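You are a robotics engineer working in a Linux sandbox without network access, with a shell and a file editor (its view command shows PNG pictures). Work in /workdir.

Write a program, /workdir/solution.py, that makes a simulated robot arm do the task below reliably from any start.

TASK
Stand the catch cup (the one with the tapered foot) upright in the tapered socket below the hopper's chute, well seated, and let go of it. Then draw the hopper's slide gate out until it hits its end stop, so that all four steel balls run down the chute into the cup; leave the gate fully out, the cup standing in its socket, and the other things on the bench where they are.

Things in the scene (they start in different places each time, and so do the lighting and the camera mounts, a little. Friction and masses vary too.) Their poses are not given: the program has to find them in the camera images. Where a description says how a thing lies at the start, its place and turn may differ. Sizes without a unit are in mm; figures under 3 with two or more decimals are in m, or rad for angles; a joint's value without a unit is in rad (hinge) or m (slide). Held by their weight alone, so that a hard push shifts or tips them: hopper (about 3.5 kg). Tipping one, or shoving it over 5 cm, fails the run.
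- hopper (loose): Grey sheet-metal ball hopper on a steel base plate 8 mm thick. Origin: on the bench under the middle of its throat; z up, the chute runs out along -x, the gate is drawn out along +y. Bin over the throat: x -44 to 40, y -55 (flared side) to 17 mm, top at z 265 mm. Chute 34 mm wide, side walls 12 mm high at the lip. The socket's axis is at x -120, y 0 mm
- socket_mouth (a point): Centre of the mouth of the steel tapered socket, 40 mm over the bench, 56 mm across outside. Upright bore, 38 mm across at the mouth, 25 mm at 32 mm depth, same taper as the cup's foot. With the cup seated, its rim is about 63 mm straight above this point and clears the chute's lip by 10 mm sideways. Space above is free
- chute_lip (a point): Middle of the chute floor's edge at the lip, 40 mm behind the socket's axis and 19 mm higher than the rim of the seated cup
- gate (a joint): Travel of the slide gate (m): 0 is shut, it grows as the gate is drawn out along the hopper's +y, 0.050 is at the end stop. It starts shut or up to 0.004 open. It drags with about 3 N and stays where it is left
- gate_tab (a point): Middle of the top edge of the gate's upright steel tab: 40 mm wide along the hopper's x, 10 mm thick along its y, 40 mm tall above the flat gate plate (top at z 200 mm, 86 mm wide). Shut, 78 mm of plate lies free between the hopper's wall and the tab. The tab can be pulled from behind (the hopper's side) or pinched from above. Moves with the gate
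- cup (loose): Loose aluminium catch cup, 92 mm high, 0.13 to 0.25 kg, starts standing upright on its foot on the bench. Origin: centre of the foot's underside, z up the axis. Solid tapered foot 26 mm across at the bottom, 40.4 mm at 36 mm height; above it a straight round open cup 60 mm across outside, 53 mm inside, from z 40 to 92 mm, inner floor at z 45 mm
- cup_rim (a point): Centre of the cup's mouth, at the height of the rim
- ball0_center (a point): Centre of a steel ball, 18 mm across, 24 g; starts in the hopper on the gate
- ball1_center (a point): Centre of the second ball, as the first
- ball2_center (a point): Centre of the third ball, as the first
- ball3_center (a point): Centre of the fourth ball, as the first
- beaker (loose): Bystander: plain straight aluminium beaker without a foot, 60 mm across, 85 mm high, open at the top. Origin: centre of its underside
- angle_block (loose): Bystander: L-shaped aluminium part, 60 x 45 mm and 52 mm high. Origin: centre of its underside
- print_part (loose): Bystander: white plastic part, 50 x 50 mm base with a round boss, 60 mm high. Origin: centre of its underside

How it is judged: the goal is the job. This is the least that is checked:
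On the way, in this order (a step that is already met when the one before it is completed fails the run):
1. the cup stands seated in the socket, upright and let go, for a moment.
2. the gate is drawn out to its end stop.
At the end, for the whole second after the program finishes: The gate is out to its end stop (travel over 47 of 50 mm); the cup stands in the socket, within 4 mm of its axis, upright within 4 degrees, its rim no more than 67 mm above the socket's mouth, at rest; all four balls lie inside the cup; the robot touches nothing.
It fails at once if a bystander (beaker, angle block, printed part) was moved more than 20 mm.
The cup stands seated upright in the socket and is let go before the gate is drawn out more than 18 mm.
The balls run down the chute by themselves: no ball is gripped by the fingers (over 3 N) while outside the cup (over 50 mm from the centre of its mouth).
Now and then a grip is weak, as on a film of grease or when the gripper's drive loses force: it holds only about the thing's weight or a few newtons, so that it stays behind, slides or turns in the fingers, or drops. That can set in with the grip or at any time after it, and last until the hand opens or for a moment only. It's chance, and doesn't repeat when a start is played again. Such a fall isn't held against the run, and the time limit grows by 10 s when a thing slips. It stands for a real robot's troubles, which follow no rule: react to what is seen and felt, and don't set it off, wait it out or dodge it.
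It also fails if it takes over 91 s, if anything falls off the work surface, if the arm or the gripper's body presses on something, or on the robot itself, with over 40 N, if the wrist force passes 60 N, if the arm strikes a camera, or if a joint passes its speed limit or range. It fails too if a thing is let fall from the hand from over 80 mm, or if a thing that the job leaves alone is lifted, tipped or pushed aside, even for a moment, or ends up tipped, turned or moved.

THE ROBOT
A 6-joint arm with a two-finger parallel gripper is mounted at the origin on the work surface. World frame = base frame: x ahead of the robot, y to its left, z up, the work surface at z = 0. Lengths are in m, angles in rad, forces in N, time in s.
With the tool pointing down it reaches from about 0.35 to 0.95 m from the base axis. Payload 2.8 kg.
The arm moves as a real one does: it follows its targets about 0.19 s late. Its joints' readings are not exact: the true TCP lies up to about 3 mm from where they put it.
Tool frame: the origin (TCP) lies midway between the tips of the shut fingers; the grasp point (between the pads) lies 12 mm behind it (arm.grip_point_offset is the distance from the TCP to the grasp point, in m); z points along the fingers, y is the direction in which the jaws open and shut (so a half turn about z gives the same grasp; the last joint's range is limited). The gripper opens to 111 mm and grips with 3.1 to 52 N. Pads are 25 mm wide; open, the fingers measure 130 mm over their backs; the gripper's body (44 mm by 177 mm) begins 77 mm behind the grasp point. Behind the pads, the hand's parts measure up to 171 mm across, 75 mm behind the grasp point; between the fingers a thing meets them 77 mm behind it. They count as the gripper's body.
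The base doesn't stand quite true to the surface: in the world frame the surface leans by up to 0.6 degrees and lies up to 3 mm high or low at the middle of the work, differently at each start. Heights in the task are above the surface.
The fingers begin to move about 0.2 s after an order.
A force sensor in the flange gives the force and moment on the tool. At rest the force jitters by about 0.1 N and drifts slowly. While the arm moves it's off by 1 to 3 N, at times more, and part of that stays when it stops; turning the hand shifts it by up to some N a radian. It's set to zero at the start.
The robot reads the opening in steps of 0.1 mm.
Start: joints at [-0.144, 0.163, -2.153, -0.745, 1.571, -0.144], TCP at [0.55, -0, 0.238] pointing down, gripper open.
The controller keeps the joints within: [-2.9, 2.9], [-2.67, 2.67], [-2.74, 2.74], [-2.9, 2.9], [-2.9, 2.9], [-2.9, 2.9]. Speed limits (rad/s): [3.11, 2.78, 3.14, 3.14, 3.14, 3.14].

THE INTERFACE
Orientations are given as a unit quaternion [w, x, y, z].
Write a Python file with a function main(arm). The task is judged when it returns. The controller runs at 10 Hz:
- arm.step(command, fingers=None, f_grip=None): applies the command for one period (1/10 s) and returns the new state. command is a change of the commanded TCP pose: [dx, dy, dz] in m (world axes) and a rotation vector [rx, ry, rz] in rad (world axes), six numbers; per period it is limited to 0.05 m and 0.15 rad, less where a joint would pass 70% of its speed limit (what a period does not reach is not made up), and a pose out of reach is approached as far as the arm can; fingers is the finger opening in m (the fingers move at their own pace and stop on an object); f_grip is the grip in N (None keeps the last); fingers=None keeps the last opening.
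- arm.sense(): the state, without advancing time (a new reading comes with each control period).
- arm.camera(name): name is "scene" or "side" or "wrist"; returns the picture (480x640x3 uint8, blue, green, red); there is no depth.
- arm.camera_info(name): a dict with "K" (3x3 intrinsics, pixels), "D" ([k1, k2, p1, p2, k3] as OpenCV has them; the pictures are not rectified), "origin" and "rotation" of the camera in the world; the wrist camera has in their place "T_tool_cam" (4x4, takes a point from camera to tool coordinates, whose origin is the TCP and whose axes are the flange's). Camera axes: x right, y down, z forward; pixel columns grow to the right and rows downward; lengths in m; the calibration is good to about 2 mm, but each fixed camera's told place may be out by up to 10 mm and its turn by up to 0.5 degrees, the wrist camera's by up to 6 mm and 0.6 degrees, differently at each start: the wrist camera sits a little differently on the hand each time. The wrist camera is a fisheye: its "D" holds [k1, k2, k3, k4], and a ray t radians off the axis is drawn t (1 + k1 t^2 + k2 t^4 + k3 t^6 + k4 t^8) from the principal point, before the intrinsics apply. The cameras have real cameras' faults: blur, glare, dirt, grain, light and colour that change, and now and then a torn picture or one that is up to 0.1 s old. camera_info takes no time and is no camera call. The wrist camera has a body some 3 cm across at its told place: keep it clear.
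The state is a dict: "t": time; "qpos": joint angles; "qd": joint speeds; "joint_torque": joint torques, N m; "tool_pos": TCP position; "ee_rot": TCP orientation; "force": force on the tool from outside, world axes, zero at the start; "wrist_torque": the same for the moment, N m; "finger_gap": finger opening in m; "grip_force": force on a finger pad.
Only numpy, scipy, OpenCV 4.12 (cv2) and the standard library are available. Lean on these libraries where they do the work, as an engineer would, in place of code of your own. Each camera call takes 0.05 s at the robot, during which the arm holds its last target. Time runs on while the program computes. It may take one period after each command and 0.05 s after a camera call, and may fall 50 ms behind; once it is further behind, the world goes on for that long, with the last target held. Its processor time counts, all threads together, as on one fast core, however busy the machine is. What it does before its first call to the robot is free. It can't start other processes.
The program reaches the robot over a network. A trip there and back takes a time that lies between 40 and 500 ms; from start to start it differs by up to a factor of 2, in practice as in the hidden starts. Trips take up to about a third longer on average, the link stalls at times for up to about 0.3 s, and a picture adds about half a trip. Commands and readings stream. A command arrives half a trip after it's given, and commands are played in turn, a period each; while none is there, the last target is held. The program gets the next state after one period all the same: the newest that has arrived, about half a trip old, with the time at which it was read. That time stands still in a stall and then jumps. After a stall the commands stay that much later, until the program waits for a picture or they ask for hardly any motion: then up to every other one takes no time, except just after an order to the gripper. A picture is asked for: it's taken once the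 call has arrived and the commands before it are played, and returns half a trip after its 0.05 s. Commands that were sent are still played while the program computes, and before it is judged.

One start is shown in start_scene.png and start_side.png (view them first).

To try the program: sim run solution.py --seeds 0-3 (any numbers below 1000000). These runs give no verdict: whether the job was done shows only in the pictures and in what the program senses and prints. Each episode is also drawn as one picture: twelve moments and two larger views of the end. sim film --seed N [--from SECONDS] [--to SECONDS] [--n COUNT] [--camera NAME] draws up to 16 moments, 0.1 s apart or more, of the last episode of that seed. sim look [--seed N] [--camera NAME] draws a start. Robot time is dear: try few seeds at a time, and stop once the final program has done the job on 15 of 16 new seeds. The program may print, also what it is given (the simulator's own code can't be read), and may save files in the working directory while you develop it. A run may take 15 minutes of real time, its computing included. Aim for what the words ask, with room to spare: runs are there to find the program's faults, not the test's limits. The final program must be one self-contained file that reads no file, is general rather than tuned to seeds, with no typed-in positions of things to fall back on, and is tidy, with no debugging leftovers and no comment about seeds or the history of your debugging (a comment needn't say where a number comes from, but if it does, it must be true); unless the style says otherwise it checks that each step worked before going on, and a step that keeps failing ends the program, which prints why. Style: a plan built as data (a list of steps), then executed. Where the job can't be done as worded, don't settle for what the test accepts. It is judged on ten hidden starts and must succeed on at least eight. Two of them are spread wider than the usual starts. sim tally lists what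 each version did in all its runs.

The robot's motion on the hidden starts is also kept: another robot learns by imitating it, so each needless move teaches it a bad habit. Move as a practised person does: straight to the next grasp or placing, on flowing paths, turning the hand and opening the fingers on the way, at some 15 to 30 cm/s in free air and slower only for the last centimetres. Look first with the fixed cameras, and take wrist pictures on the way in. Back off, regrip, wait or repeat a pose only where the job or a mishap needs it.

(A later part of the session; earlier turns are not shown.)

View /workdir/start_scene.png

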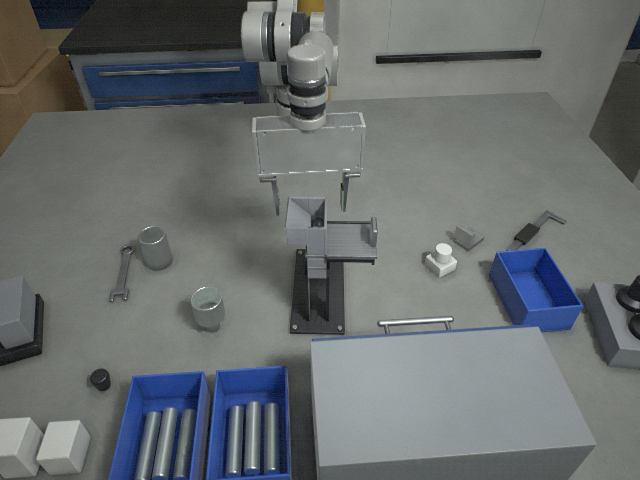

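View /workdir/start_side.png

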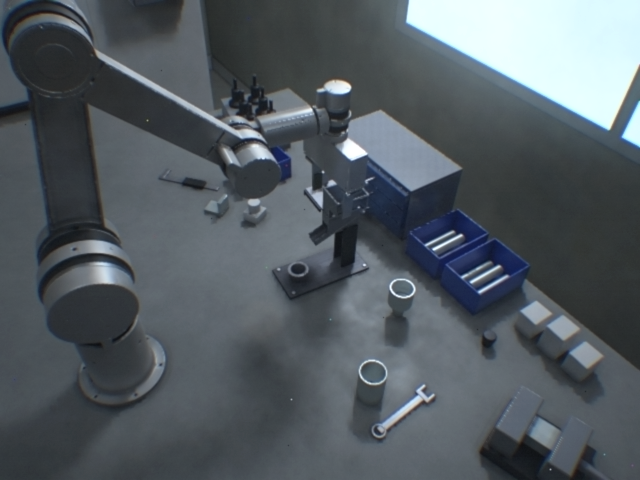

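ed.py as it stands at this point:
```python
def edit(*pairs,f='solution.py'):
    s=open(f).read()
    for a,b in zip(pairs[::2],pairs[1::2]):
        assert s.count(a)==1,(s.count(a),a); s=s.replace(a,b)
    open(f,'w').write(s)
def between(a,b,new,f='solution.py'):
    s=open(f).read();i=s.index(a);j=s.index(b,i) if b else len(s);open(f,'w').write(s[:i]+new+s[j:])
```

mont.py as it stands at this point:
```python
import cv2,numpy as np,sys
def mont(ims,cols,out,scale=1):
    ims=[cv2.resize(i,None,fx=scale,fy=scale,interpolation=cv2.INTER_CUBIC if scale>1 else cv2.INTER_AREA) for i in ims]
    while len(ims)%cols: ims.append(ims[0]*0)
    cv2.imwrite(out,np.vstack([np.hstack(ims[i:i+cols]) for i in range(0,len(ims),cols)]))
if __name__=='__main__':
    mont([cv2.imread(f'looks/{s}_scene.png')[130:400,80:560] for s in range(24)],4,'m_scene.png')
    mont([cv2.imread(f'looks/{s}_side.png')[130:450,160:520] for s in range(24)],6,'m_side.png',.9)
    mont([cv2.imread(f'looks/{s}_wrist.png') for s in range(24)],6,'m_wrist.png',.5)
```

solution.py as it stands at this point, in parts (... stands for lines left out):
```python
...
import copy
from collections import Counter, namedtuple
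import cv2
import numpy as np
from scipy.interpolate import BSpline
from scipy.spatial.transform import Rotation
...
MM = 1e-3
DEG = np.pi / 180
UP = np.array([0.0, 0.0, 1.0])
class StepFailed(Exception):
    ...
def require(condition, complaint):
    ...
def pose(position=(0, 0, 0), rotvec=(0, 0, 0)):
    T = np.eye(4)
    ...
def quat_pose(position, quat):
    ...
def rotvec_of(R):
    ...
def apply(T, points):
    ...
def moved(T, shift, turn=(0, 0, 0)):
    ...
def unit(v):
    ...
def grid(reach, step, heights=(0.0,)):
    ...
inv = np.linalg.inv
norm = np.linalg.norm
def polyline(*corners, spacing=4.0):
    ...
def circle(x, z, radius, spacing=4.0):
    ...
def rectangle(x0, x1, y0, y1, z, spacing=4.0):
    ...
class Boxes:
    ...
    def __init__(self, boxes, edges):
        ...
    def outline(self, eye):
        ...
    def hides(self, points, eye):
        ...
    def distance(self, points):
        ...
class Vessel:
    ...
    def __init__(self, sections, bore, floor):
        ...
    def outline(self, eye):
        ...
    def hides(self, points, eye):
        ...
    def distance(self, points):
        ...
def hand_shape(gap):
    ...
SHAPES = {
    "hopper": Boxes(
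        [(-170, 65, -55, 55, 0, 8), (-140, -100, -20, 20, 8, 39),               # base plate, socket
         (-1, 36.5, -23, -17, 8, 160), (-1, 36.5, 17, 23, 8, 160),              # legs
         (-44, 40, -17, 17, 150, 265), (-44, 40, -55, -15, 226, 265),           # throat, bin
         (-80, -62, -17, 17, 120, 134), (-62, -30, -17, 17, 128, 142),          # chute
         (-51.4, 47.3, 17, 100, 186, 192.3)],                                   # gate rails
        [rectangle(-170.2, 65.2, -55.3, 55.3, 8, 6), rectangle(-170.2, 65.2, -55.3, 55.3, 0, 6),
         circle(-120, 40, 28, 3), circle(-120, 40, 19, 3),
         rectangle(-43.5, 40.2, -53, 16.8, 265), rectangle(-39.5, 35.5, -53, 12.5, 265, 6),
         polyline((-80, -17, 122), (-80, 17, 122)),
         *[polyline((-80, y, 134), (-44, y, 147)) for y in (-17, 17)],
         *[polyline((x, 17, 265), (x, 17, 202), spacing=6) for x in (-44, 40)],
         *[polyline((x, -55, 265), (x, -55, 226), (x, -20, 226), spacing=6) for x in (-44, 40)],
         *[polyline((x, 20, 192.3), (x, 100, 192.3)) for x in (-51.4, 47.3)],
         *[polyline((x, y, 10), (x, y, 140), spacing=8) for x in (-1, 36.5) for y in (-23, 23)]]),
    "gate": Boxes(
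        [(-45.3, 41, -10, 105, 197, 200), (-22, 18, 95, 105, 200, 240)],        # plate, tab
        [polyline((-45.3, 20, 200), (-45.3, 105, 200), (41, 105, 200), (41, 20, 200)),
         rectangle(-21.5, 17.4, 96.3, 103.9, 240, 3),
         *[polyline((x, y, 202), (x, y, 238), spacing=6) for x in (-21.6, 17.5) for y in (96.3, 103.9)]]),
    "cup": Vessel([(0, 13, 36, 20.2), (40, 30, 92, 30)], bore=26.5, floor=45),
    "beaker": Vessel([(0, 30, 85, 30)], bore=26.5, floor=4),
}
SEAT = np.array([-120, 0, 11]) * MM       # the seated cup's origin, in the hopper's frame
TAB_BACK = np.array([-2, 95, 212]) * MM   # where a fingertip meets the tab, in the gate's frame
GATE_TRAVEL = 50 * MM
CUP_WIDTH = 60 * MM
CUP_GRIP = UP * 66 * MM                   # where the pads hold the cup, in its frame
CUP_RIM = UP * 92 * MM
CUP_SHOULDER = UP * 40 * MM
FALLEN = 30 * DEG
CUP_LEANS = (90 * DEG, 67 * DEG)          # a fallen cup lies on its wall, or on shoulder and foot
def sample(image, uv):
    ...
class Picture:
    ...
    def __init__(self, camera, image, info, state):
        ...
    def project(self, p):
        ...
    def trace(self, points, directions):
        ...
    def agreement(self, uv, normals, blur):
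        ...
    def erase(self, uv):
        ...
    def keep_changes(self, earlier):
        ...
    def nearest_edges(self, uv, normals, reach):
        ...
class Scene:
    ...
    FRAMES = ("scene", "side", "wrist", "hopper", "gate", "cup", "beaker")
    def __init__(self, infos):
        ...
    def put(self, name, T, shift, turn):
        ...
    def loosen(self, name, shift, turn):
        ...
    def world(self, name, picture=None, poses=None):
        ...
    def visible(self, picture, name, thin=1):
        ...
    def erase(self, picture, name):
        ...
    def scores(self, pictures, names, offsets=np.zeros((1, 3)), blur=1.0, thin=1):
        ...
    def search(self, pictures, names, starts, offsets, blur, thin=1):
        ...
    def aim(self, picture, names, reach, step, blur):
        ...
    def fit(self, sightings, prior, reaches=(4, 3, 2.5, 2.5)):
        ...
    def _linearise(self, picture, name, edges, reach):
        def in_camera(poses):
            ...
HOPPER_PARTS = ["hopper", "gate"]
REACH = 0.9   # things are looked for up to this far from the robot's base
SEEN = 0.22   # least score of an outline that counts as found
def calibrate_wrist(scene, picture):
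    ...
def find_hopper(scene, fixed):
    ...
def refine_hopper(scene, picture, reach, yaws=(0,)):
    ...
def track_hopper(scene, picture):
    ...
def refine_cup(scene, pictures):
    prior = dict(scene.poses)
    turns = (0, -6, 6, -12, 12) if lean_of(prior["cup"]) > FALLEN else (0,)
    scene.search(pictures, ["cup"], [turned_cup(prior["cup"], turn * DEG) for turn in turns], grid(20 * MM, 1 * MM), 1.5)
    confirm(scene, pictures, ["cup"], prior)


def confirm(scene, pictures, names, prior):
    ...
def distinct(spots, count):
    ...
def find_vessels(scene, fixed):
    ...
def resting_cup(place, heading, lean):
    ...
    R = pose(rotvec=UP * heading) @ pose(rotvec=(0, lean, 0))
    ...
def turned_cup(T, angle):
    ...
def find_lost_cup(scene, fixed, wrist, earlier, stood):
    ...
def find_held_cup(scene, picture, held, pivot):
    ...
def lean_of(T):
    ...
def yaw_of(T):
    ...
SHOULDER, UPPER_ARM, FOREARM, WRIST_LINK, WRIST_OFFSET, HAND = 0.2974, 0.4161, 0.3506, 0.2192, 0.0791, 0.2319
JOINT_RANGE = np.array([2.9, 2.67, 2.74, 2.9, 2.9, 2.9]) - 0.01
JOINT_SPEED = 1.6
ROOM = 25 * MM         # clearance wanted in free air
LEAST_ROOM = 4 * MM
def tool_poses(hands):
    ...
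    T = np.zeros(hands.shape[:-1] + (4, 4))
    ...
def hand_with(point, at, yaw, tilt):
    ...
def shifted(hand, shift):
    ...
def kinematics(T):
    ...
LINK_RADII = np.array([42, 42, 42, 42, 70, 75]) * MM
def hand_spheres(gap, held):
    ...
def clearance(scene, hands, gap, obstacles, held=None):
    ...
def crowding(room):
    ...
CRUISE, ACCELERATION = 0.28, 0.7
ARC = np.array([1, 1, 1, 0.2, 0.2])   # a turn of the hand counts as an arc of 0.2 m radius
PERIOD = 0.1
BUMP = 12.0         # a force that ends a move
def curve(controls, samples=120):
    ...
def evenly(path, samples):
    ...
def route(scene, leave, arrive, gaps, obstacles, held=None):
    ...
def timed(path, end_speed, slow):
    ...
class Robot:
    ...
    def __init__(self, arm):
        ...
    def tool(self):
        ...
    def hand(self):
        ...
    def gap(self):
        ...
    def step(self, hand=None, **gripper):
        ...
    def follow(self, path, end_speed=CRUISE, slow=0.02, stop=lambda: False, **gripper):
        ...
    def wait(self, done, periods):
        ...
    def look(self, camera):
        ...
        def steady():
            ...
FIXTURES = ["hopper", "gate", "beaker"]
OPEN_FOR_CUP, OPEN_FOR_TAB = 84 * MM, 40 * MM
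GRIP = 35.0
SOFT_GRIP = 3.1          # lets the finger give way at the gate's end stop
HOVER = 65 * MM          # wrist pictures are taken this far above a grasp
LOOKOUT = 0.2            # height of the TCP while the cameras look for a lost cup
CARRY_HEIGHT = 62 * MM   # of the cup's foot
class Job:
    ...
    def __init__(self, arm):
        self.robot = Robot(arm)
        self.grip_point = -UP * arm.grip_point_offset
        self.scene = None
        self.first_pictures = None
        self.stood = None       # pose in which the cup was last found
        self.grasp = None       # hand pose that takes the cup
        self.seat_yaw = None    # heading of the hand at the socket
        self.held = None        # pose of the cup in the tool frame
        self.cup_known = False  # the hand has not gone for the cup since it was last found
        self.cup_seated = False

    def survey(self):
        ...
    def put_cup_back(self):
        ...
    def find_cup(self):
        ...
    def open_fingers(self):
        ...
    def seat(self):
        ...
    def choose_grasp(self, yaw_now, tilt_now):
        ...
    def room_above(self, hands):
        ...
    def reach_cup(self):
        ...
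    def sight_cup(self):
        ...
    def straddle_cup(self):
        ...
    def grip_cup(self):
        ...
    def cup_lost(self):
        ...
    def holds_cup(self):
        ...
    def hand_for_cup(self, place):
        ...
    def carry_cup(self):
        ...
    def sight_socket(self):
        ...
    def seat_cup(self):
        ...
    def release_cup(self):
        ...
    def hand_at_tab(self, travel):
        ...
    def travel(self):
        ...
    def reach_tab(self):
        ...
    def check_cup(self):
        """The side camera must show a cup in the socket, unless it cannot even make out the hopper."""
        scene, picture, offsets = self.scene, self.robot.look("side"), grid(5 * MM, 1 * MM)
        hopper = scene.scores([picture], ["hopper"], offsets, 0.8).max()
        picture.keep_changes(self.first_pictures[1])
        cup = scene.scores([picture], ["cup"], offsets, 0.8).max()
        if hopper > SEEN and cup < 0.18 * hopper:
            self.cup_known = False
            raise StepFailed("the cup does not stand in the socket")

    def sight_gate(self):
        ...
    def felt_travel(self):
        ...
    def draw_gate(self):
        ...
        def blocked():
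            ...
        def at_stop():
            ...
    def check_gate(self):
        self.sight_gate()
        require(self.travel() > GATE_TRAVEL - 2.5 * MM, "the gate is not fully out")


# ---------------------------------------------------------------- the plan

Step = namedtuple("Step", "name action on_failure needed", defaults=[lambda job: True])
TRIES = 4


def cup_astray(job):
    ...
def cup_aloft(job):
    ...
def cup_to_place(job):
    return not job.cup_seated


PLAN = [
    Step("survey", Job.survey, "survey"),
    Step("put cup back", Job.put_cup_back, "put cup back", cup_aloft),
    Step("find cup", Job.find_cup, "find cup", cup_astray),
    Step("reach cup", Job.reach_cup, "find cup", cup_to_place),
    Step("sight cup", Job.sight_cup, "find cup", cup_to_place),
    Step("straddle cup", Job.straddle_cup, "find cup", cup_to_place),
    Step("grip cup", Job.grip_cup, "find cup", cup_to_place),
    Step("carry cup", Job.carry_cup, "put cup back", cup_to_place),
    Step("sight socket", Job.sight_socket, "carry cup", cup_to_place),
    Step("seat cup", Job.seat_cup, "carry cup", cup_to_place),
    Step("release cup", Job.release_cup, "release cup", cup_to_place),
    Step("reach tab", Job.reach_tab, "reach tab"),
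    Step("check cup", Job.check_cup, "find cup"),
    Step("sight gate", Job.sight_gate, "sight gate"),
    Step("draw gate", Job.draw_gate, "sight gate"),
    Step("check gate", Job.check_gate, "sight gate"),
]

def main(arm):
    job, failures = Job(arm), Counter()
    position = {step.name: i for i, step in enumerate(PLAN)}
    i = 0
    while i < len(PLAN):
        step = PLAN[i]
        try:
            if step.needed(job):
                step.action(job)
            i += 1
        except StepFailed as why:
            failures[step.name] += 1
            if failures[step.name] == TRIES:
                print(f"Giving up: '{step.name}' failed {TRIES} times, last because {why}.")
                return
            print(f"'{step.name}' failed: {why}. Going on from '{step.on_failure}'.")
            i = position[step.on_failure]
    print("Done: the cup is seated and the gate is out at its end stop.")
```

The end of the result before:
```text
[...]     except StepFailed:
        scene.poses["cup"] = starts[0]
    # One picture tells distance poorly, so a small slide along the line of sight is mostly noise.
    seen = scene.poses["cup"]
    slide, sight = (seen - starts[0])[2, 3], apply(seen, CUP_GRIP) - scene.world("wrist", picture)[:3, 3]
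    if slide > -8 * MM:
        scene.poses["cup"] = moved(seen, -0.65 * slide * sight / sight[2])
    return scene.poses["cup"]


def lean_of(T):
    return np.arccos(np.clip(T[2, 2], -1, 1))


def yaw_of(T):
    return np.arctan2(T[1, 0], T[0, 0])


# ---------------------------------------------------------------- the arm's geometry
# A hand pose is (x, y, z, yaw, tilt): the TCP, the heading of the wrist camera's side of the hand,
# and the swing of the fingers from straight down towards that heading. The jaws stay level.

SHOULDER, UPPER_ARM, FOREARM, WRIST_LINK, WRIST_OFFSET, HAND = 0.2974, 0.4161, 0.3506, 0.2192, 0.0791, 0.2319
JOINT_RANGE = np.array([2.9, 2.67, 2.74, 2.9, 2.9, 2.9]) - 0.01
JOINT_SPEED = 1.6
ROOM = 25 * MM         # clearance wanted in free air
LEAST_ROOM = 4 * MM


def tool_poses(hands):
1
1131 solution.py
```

```bash
cd /workdir; python3 - <<'E'
from ed import *
edit('''    scene.search(pictures, ["cup"], [turned_cup(prior["cup"], turn * DEG) for turn in turns], grid(20 * MM, 1 * MM), 1.5)
''','''    starts = [turned_cup(prior["cup"], turn * DEG) for turn in turns]
    scene.search(pictures, ["cup"], starts, grid(20 * MM, 1 * MM), 1.5)
''','''        picture.keep_changes(self.first_pictures[1])
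''','''        self.empty_cup_picture = copy.deepcopy(picture)
        picture.keep_changes(self.first_pictures[1])
''',"        self.first_pictures = None\n","        self.first_pictures = None\n        self.empty_cup_picture = None\n",
'''"the gate is not fully out")
''','''"the gate is not fully out")

    def check_balls(self):
        """The inside of the cup must look different now. The balls are too small to be counted."""
        before, after = self.empty_cup_picture, self.robot.look("side")
        mouth = apply(inv(self.scene.poses["side"]) @ self.scene.poses["cup"], CUP_RIM + grid(18 * MM, 2 * MM))
        change = sample(after.direction - before.direction, after.project(mouth)[None])
        require(norm(change, axis=2).mean() > 0.3, "the side camera shows no balls in the cup")
''','''Job.check_gate, "sight gate"),
''','''Job.check_gate, "sight gate"),
    Step("check balls", Job.check_balls, "check balls"),
''',"Done: the cup is seated and the gate is out at its end stop.","Done: the cup is seated, the gate is at its end stop and balls have run into the cup.")
E
md5sum solution.py; sim run solution.py --seeds 200-207
```

```text
41949972846d4fd0b71b18a54944daf9  solution.py
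seed 200: ran (18.47 s, 0.82 s of it while the program computed)
  peaks (forces smoothed over 0.04 s; joint_speed as a share of its limit): {'wrist_N': 9.96, 'joint_speed': 0.5}
  printed:
    Done: the cup is seated, the gate is at its end stop and balls have run into the cup.
seed 201: ran (17.72 s, 0.81 s of it while the program computed)
  peaks (forces smoothed over 0.04 s; joint_speed as a share of its limit): {'wrist_N': 6.77, 'joint_speed': 0.46}
  printed:
    Done: the cup is seated, the gate is at its end stop and balls have run into the cup.
seed 202: ran (18.21 s, 1.02 s of it while the program computed)
  peaks (forces smoothed over 0.04 s; joint_speed as a share of its limit): {'wrist_N': 12.86, 'joint_speed': 0.49}
  printed:
    Done: the cup is seated, the gate is at its end stop and balls have run into the cup.
seed 203: ran (17.07 s, 0.78 s of it while the program computed)
  peaks (forces smoothed over 0.04 s; joint_speed as a share of its limit): {'wrist_N': 9.88, 'joint_speed': 0.45}
  printed:
    Done: the cup is seated, the gate is at its end stop and balls have run into the cup.
seed 204: ran (18.86 s, 1.02 s of it while the program computed)
  peaks (forces smoothed over 0.04 s; joint_speed as a share of its limit): {'wrist_N': 7.29, 'joint_speed': 0.48}
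  printed:
    Done: the cup is seated, the gate is at its end stop and balls have run into the cup.
seed 205: ran (18.83 s, 0.81 s of it while the program computed)
  peaks (forces smoothed over 0.04 s; joint_speed as a share of its limit): {'wrist_N': 14.89, 'joint_speed': 0.47}
  printed:
    Done: the cup is seated, the gate is at its end stop and balls have run into the cup.
seed 206: ran (17.39 s, 0.88 s of it while the program computed)
  peaks (forces smoothed over 0.04 s; joint_speed as a share of its limit): {'wrist_N': 12.1, 'joint_speed': 0.48}
  printed:
    Done: the cup is seated, the gate is at its end stop and balls have run into the cup.
seed 207: ran (18.14 s, 0.92 s of it while the program computed)
  peaks (forces smoothed over 0.04 s; joint_speed as a share of its limit): {'wrist_N': 21.54, 'joint_speed': 0.45}
  printed:
    Done: the cup is seated, the gate is at its end stop and balls have run into the cup.
seed 200 drawn, picture: /workdir/pics/film_54_200.png
seed 201 drawn, picture: /workdir/pics/film_54_201.png
seed 202 drawn, picture: /workdir/pics/film_54_202.png
seed 203 drawn, picture: /workdir/pics/film_54_203.png
seed 204 drawn, picture: /workdir/pics/film_54_204.png
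seed 205 drawn, picture: /workdir/pics/film_54_205.png
seed 206 drawn, picture: /workdir/pics/film_54_206.png
seed 207 drawn, picture: /workdir/pics/film_54_207.png
8 run
```

```bash
cd /workdir; md5sum solution.py; sim run solution.py --seeds 208-215 | grep -v -e printed: ; cat > ends.py <<'E'
import cv2,glob,numpy as np
from mont import mont
for k,rng in enumerate((range(200,208),range(208,216))):
    o=[]
    for s in rng:
        f=cv2.imread(sorted(glob.glob(f'pics/film_*_{s}.png'))[-1])
        r=lambda a,w,h:cv2.resize(a,(w,h),interpolation=cv2.INTER_CUBIC)
        im=np.hstack([np.vstack([r(f[90:190,40:260],330,200),r(f[540:640,940:1160],330,200)]),r(f[790:1040,790:1030],384,400),r(f[820:1040,300:520],400,400)])
        im=np.uint8(255*(im/np.percentile(im,99.5)).clip(0,1)**.8);cv2.putText(im,str(s),(5,22),0,.8,(0,255,255),2);o.append(im)
    mont(o,2,f'e{k}.png',.9)
E
python3 ends.py
```

View /workdir/e0.png

View /workdir/e1.png

```text
41949972846d4fd0b71b18a54944daf9  solution.py
seed 208: ran (18.32 s, 0.81 s of it while the program computed)
  peaks (forces smoothed over 0.04 s; joint_speed as a share of its limit): {'wrist_N': 6.42, 'joint_speed': 0.49}
    Done: the cup is seated, the gate is at its end stop and balls have run into the cup.
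seed 209: ran (18.1 s, 0.78 s of it while the program computed)
  peaks (forces smoothed over 0.04 s; joint_speed as a share of its limit): {'wrist_N': 7.65, 'joint_speed': 0.49}
    Done: the cup is seated, the gate is at its end stop and balls have run into the cup.
seed 210: ran (17.56 s, 0.93 s of it while the program computed)
  peaks (forces smoothed over 0.04 s; joint_speed as a share of its limit): {'wrist_N': 15.87, 'joint_speed': 0.46}
    Done: the cup is seated, the gate is at its end stop and balls have run into the cup.
seed 211: ran (18.69 s, 0.87 s of it while the program computed)
  peaks (forces smoothed over 0.04 s; joint_speed as a share of its limit): {'wrist_N': 13.32, 'joint_speed': 0.38}
    Done: the cup is seated, the gate is at its end stop and balls have run into the cup.
seed 212: ran (19.08 s, 0.92 s of it while the program computed)
  peaks (forces smoothed over 0.04 s; joint_speed as a share of its limit): {'wrist_N': 16.37, 'joint_speed': 0.44}
    Done: the cup is seated, the gate is at its end stop and balls have run into the cup.
seed 213: ran (17.8 s, 0.86 s of it while the program computed)
  peaks (forces smoothed over 0.04 s; joint_speed as a share of its limit): {'wrist_N': 14.95, 'joint_speed': 0.35}
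    Done: the cup is seated, the gate is at its end stop and balls have run into the cup.
seed 214: ran (17.19 s, 0.88 s of it while the program computed)
  peaks (forces smoothed over 0.04 s; joint_speed as a share of its limit): {'wrist_N': 12.19, 'joint_speed': 0.42}
    Done: the cup is seated, the gate is at its end stop and balls have run into the cup.
seed 215: ran (19.12 s, 1.07 s of it while the program computed)
  peaks (forces smoothed over 0.04 s; joint_speed as a share of its limit): {'wrist_N': 24.8, 'joint_speed': 0.41}
    Done: the cup is seated, the gate is at its end stop and balls have run into the cup.
seed 208 drawn, picture: /workdir/pics/film_62_208.png
seed 209 drawn, picture: /workdir/pics/film_62_209.png
seed 210 drawn, picture: /workdir/pics/film_62_210.png
seed 211 drawn, picture: /workdir/pics/film_62_211.png
seed 212 drawn, picture: /workdir/pics/film_62_212.png
seed 213 drawn, picture: /workdir/pics/film_62_213.png
seed 214 drawn, picture: /workdir/pics/film_62_214.png
seed 215 drawn, picture: /workdir/pics/film_62_215.png
8 run
```

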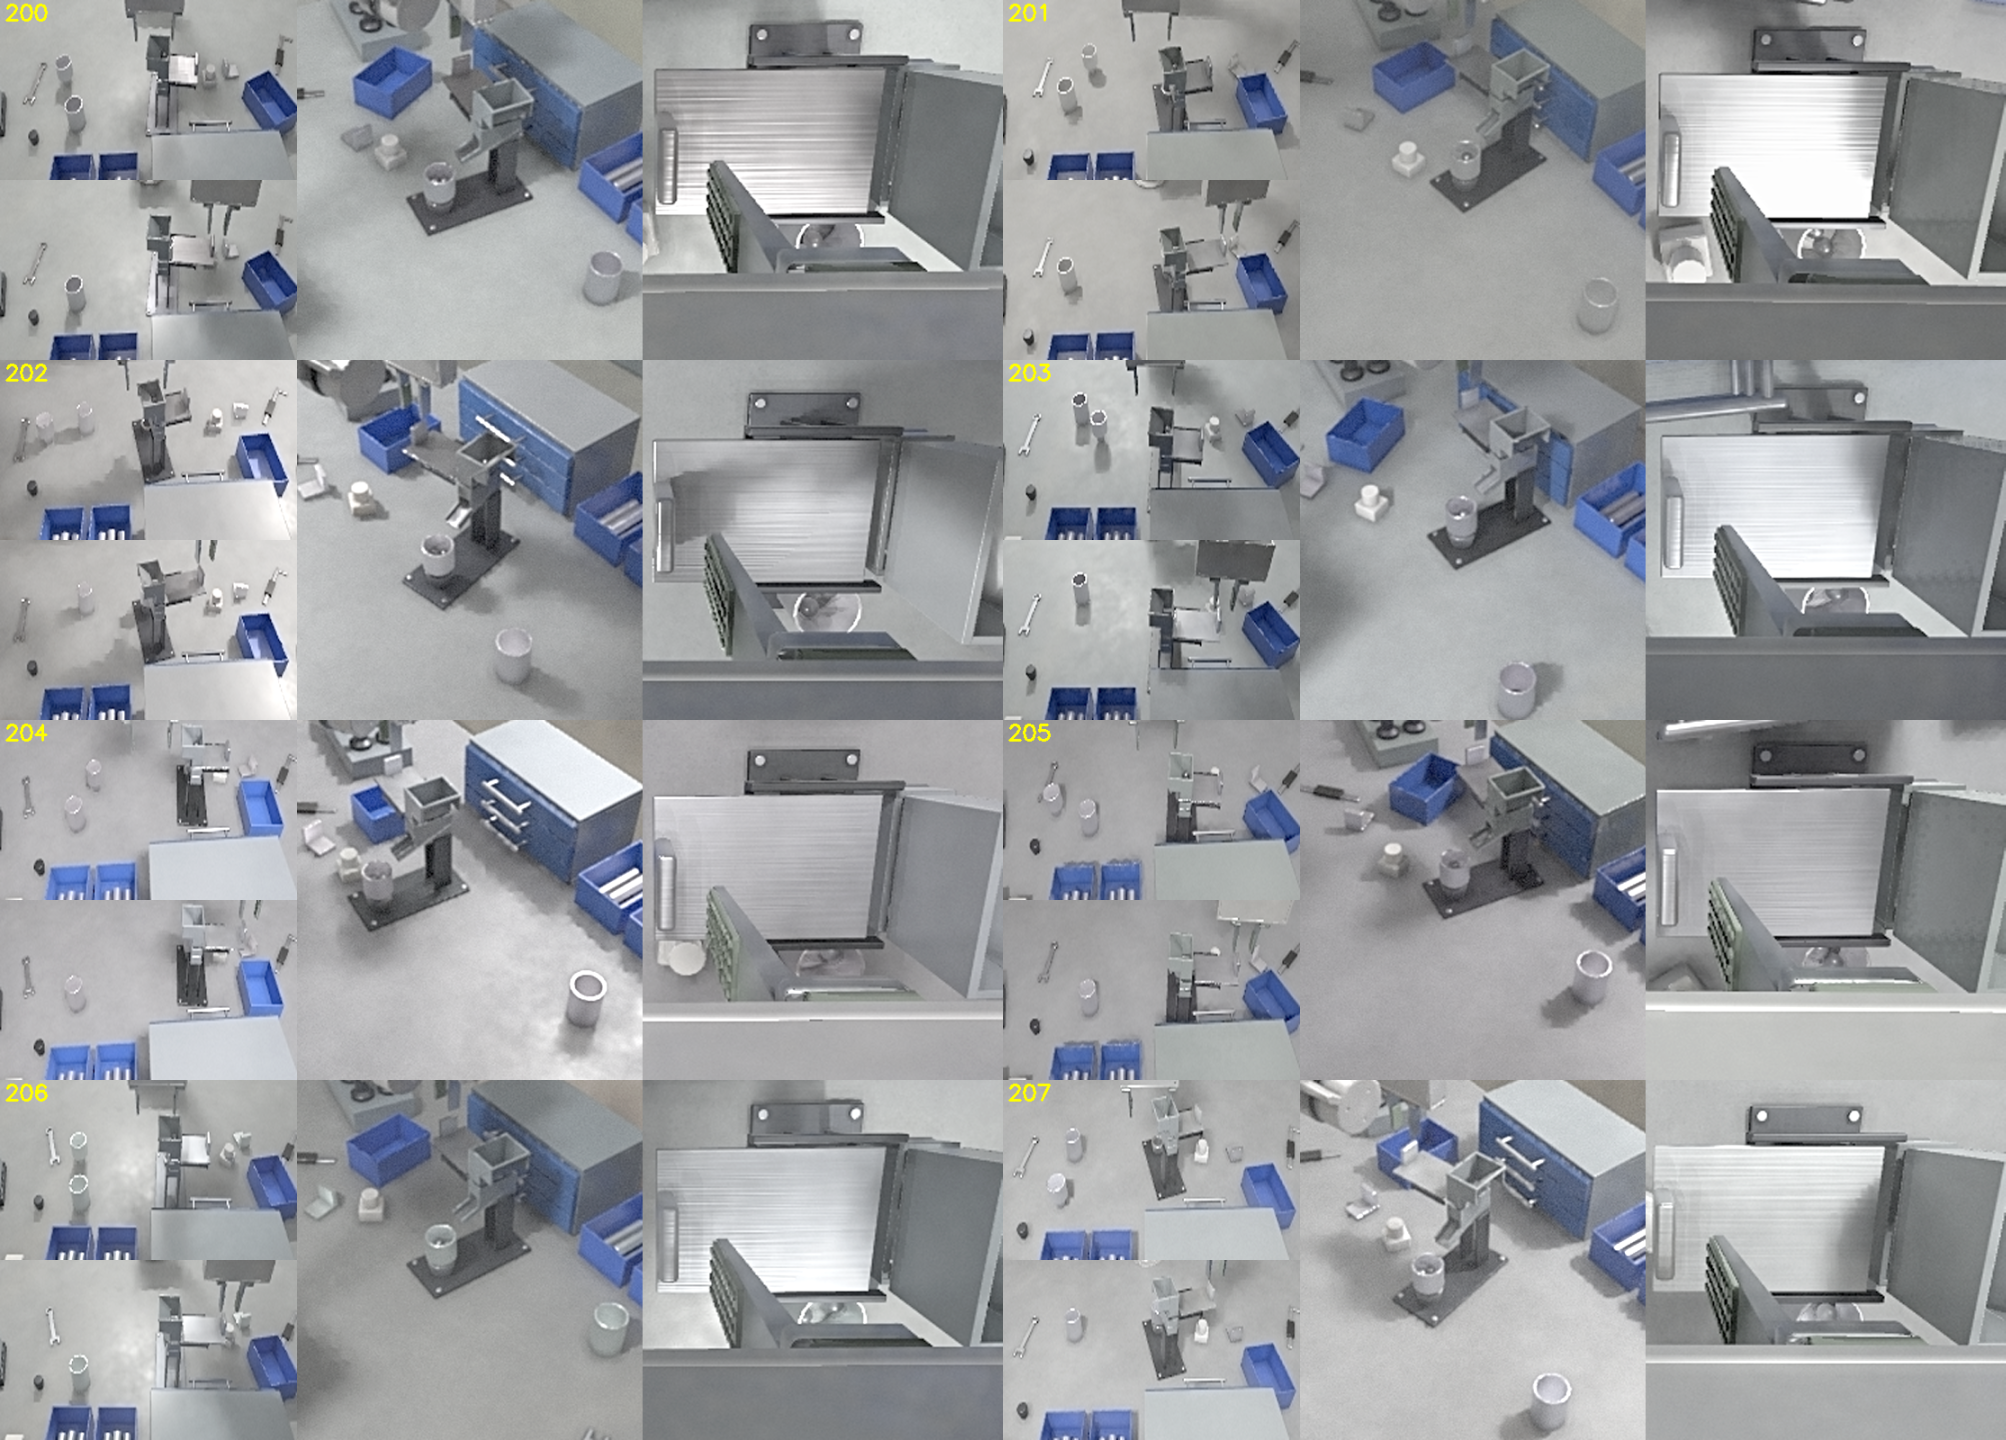

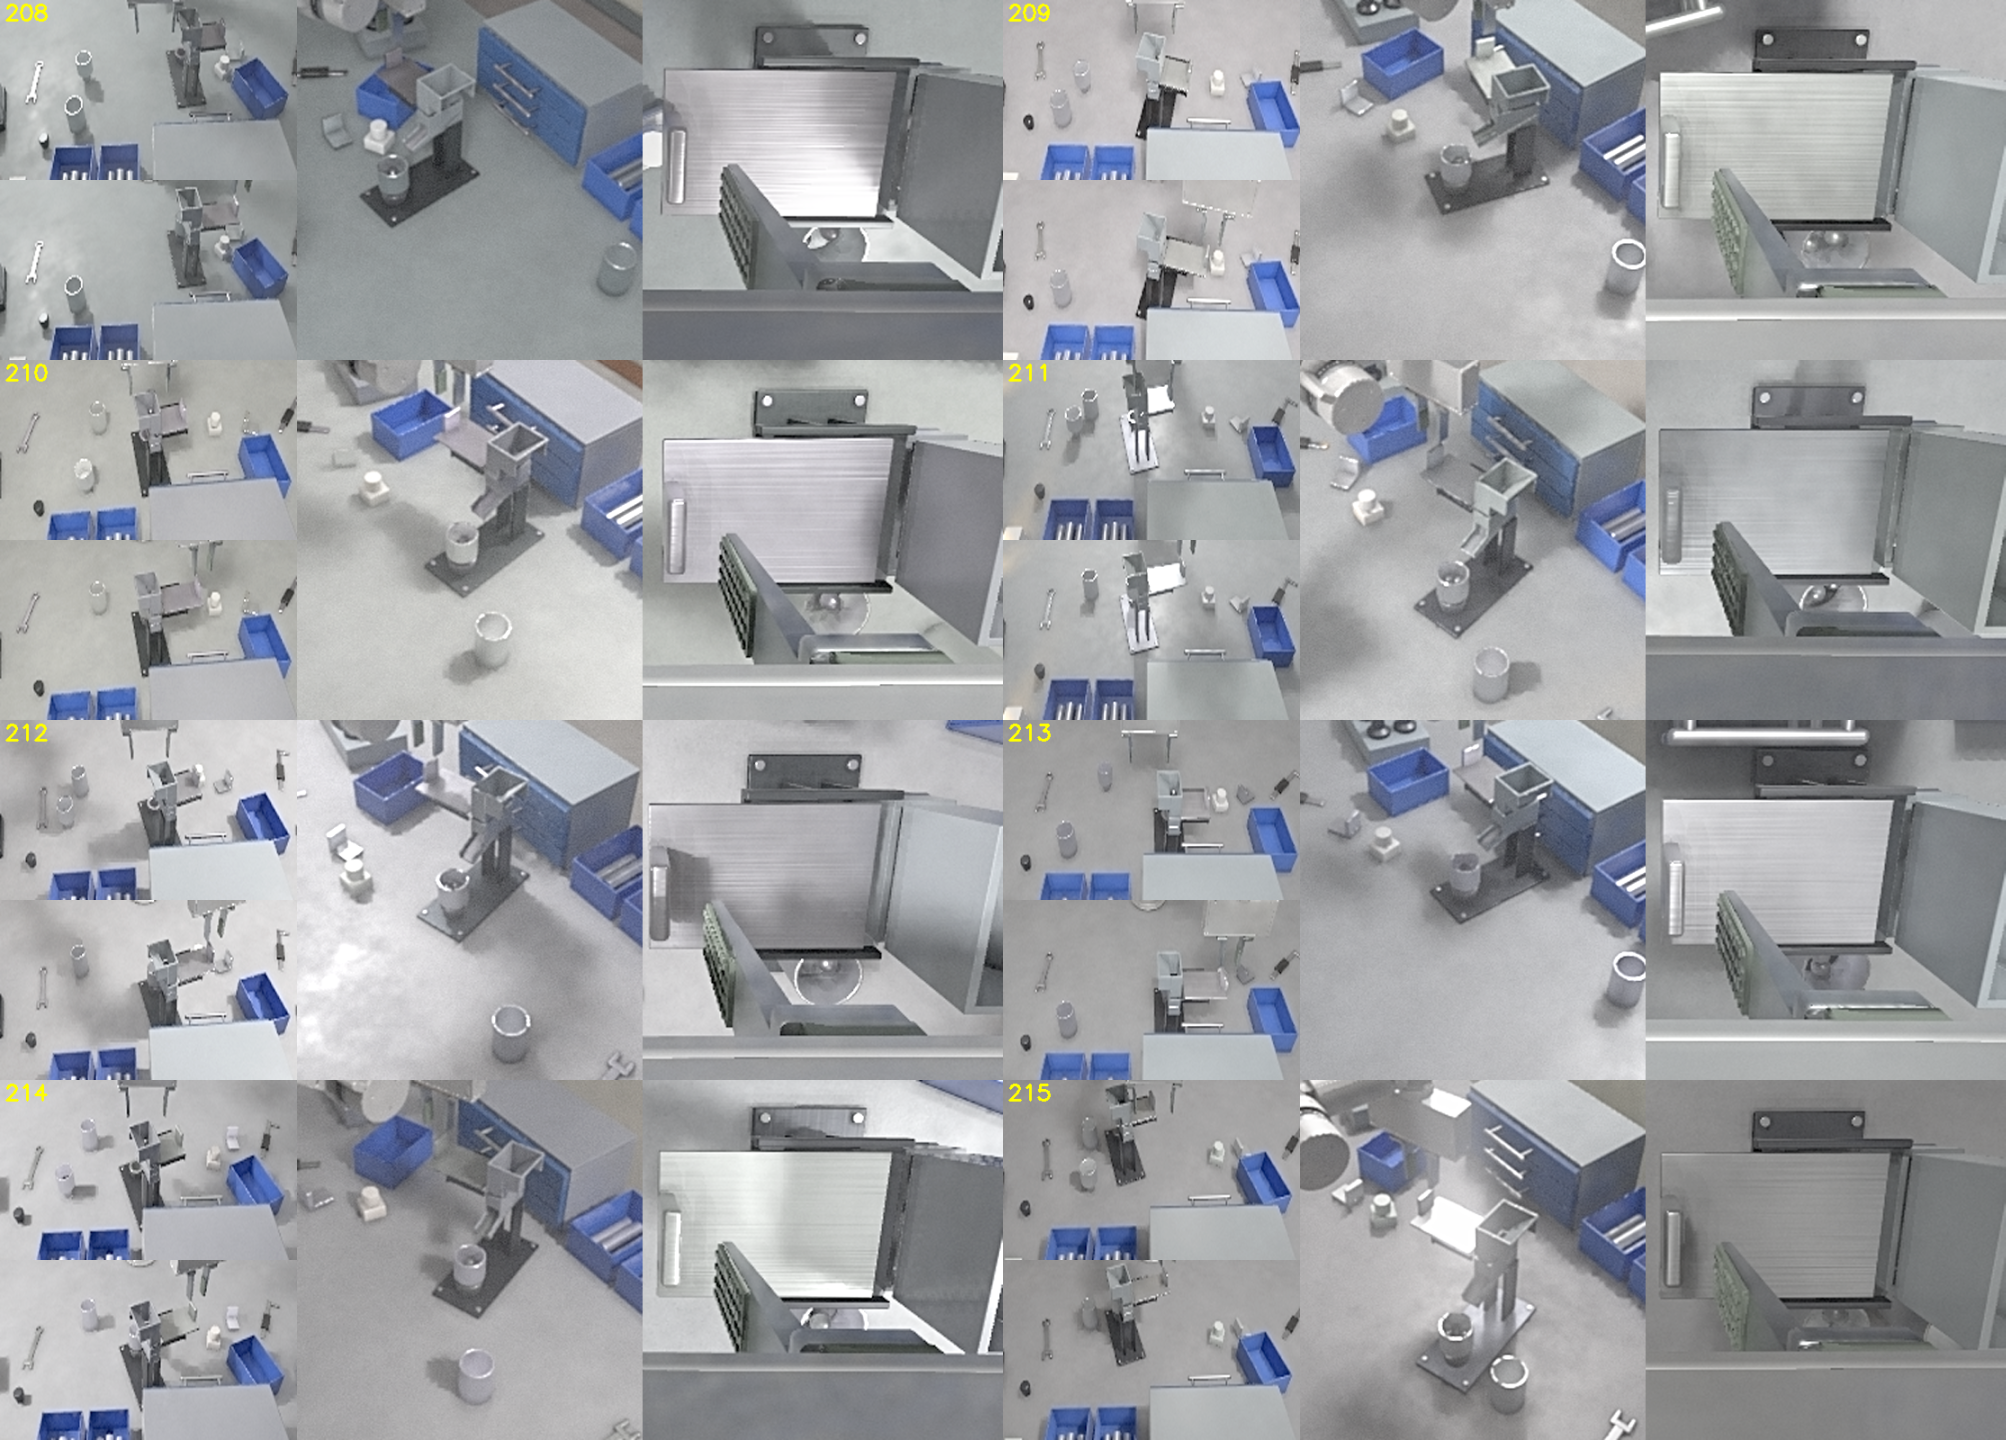

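```bash
cd /workdir; sim tally | tail -25; md5sum solution.py; grep -n -i -E "seed|debug|pickle|open\(|print\(" solution.py
```

```text
versions 1-2: 25 runs
version 3, probe2.py: 1 runs, on seeds 22; peak wrist force 1 N, highest fall 0 mm, largest shift of a thing to be left alone 0 mm
version 4, dev.py: 1 runs, on seeds 6; peak wrist force 23 N, highest fall 46 mm, largest shift of a thing to be left alone 0 mm
version 5, dev.py: 2 runs, on seeds 2,18; peak wrist force 19 N, highest fall 50 mm, largest shift of a thing to be left alone 0 mm
version 6, dev.py: 1 runs, on seeds 7; peak wrist force 16 N, highest fall 40 mm, largest shift of a thing to be left alone 0 mm
version 7, dev.py: 2 runs, on seeds 11,13; peak wrist force 12 N, highest fall 44 mm, largest shift of a thing to be left alone 0 mm
version 8, dev.py: 1 runs, on seeds 13; peak wrist force 14 N, highest fall 47 mm, largest shift of a thing to be left alone 0 mm
version 9, dev.py: 2 runs, on seeds 4,20; peak wrist force 3 N, highest fall 39 mm, largest shift of a thing to be left alone 0 mm
version 10, dev.py: 2 runs, on seeds 4,20; peak wrist force 21 N, highest fall 46 mm, largest shift of a thing to be left alone 0 mm
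version 11, dev.py: 6 runs, on seeds 100-105; peak wrist force 34 N, highest fall 49 mm, largest shift of a thing to be left alone 0 mm
version 12, dev.py: 2 runs, on seeds 103,105; peak wrist force 16 N, highest fall 58 mm, largest shift of a thing to be left alone 0 mm
version 13, dev.py: 1 runs, on seeds 21; peak wrist force 27 N, highest fall 71 mm, largest shift of a thing to be left alone 0 mm
version 14, solution.py as it stands: 16 runs, on seeds 200-215; peak wrist force 25 N, highest fall 54 mm, largest shift of a thing to be left alone 0 mm
41949972846d4fd0b71b18a54944daf9  solution.py
1138:                print(f"Giving up: '{step.name}' failed {TRIES} times, last because {why}.")
1140:            print(f"'{step.name}' failed: {why}. Going on from '{step.on_failure}'.")
1142:    print("Done: the cup is seated, the gate is at its end stop and balls have run into the cup.")
```

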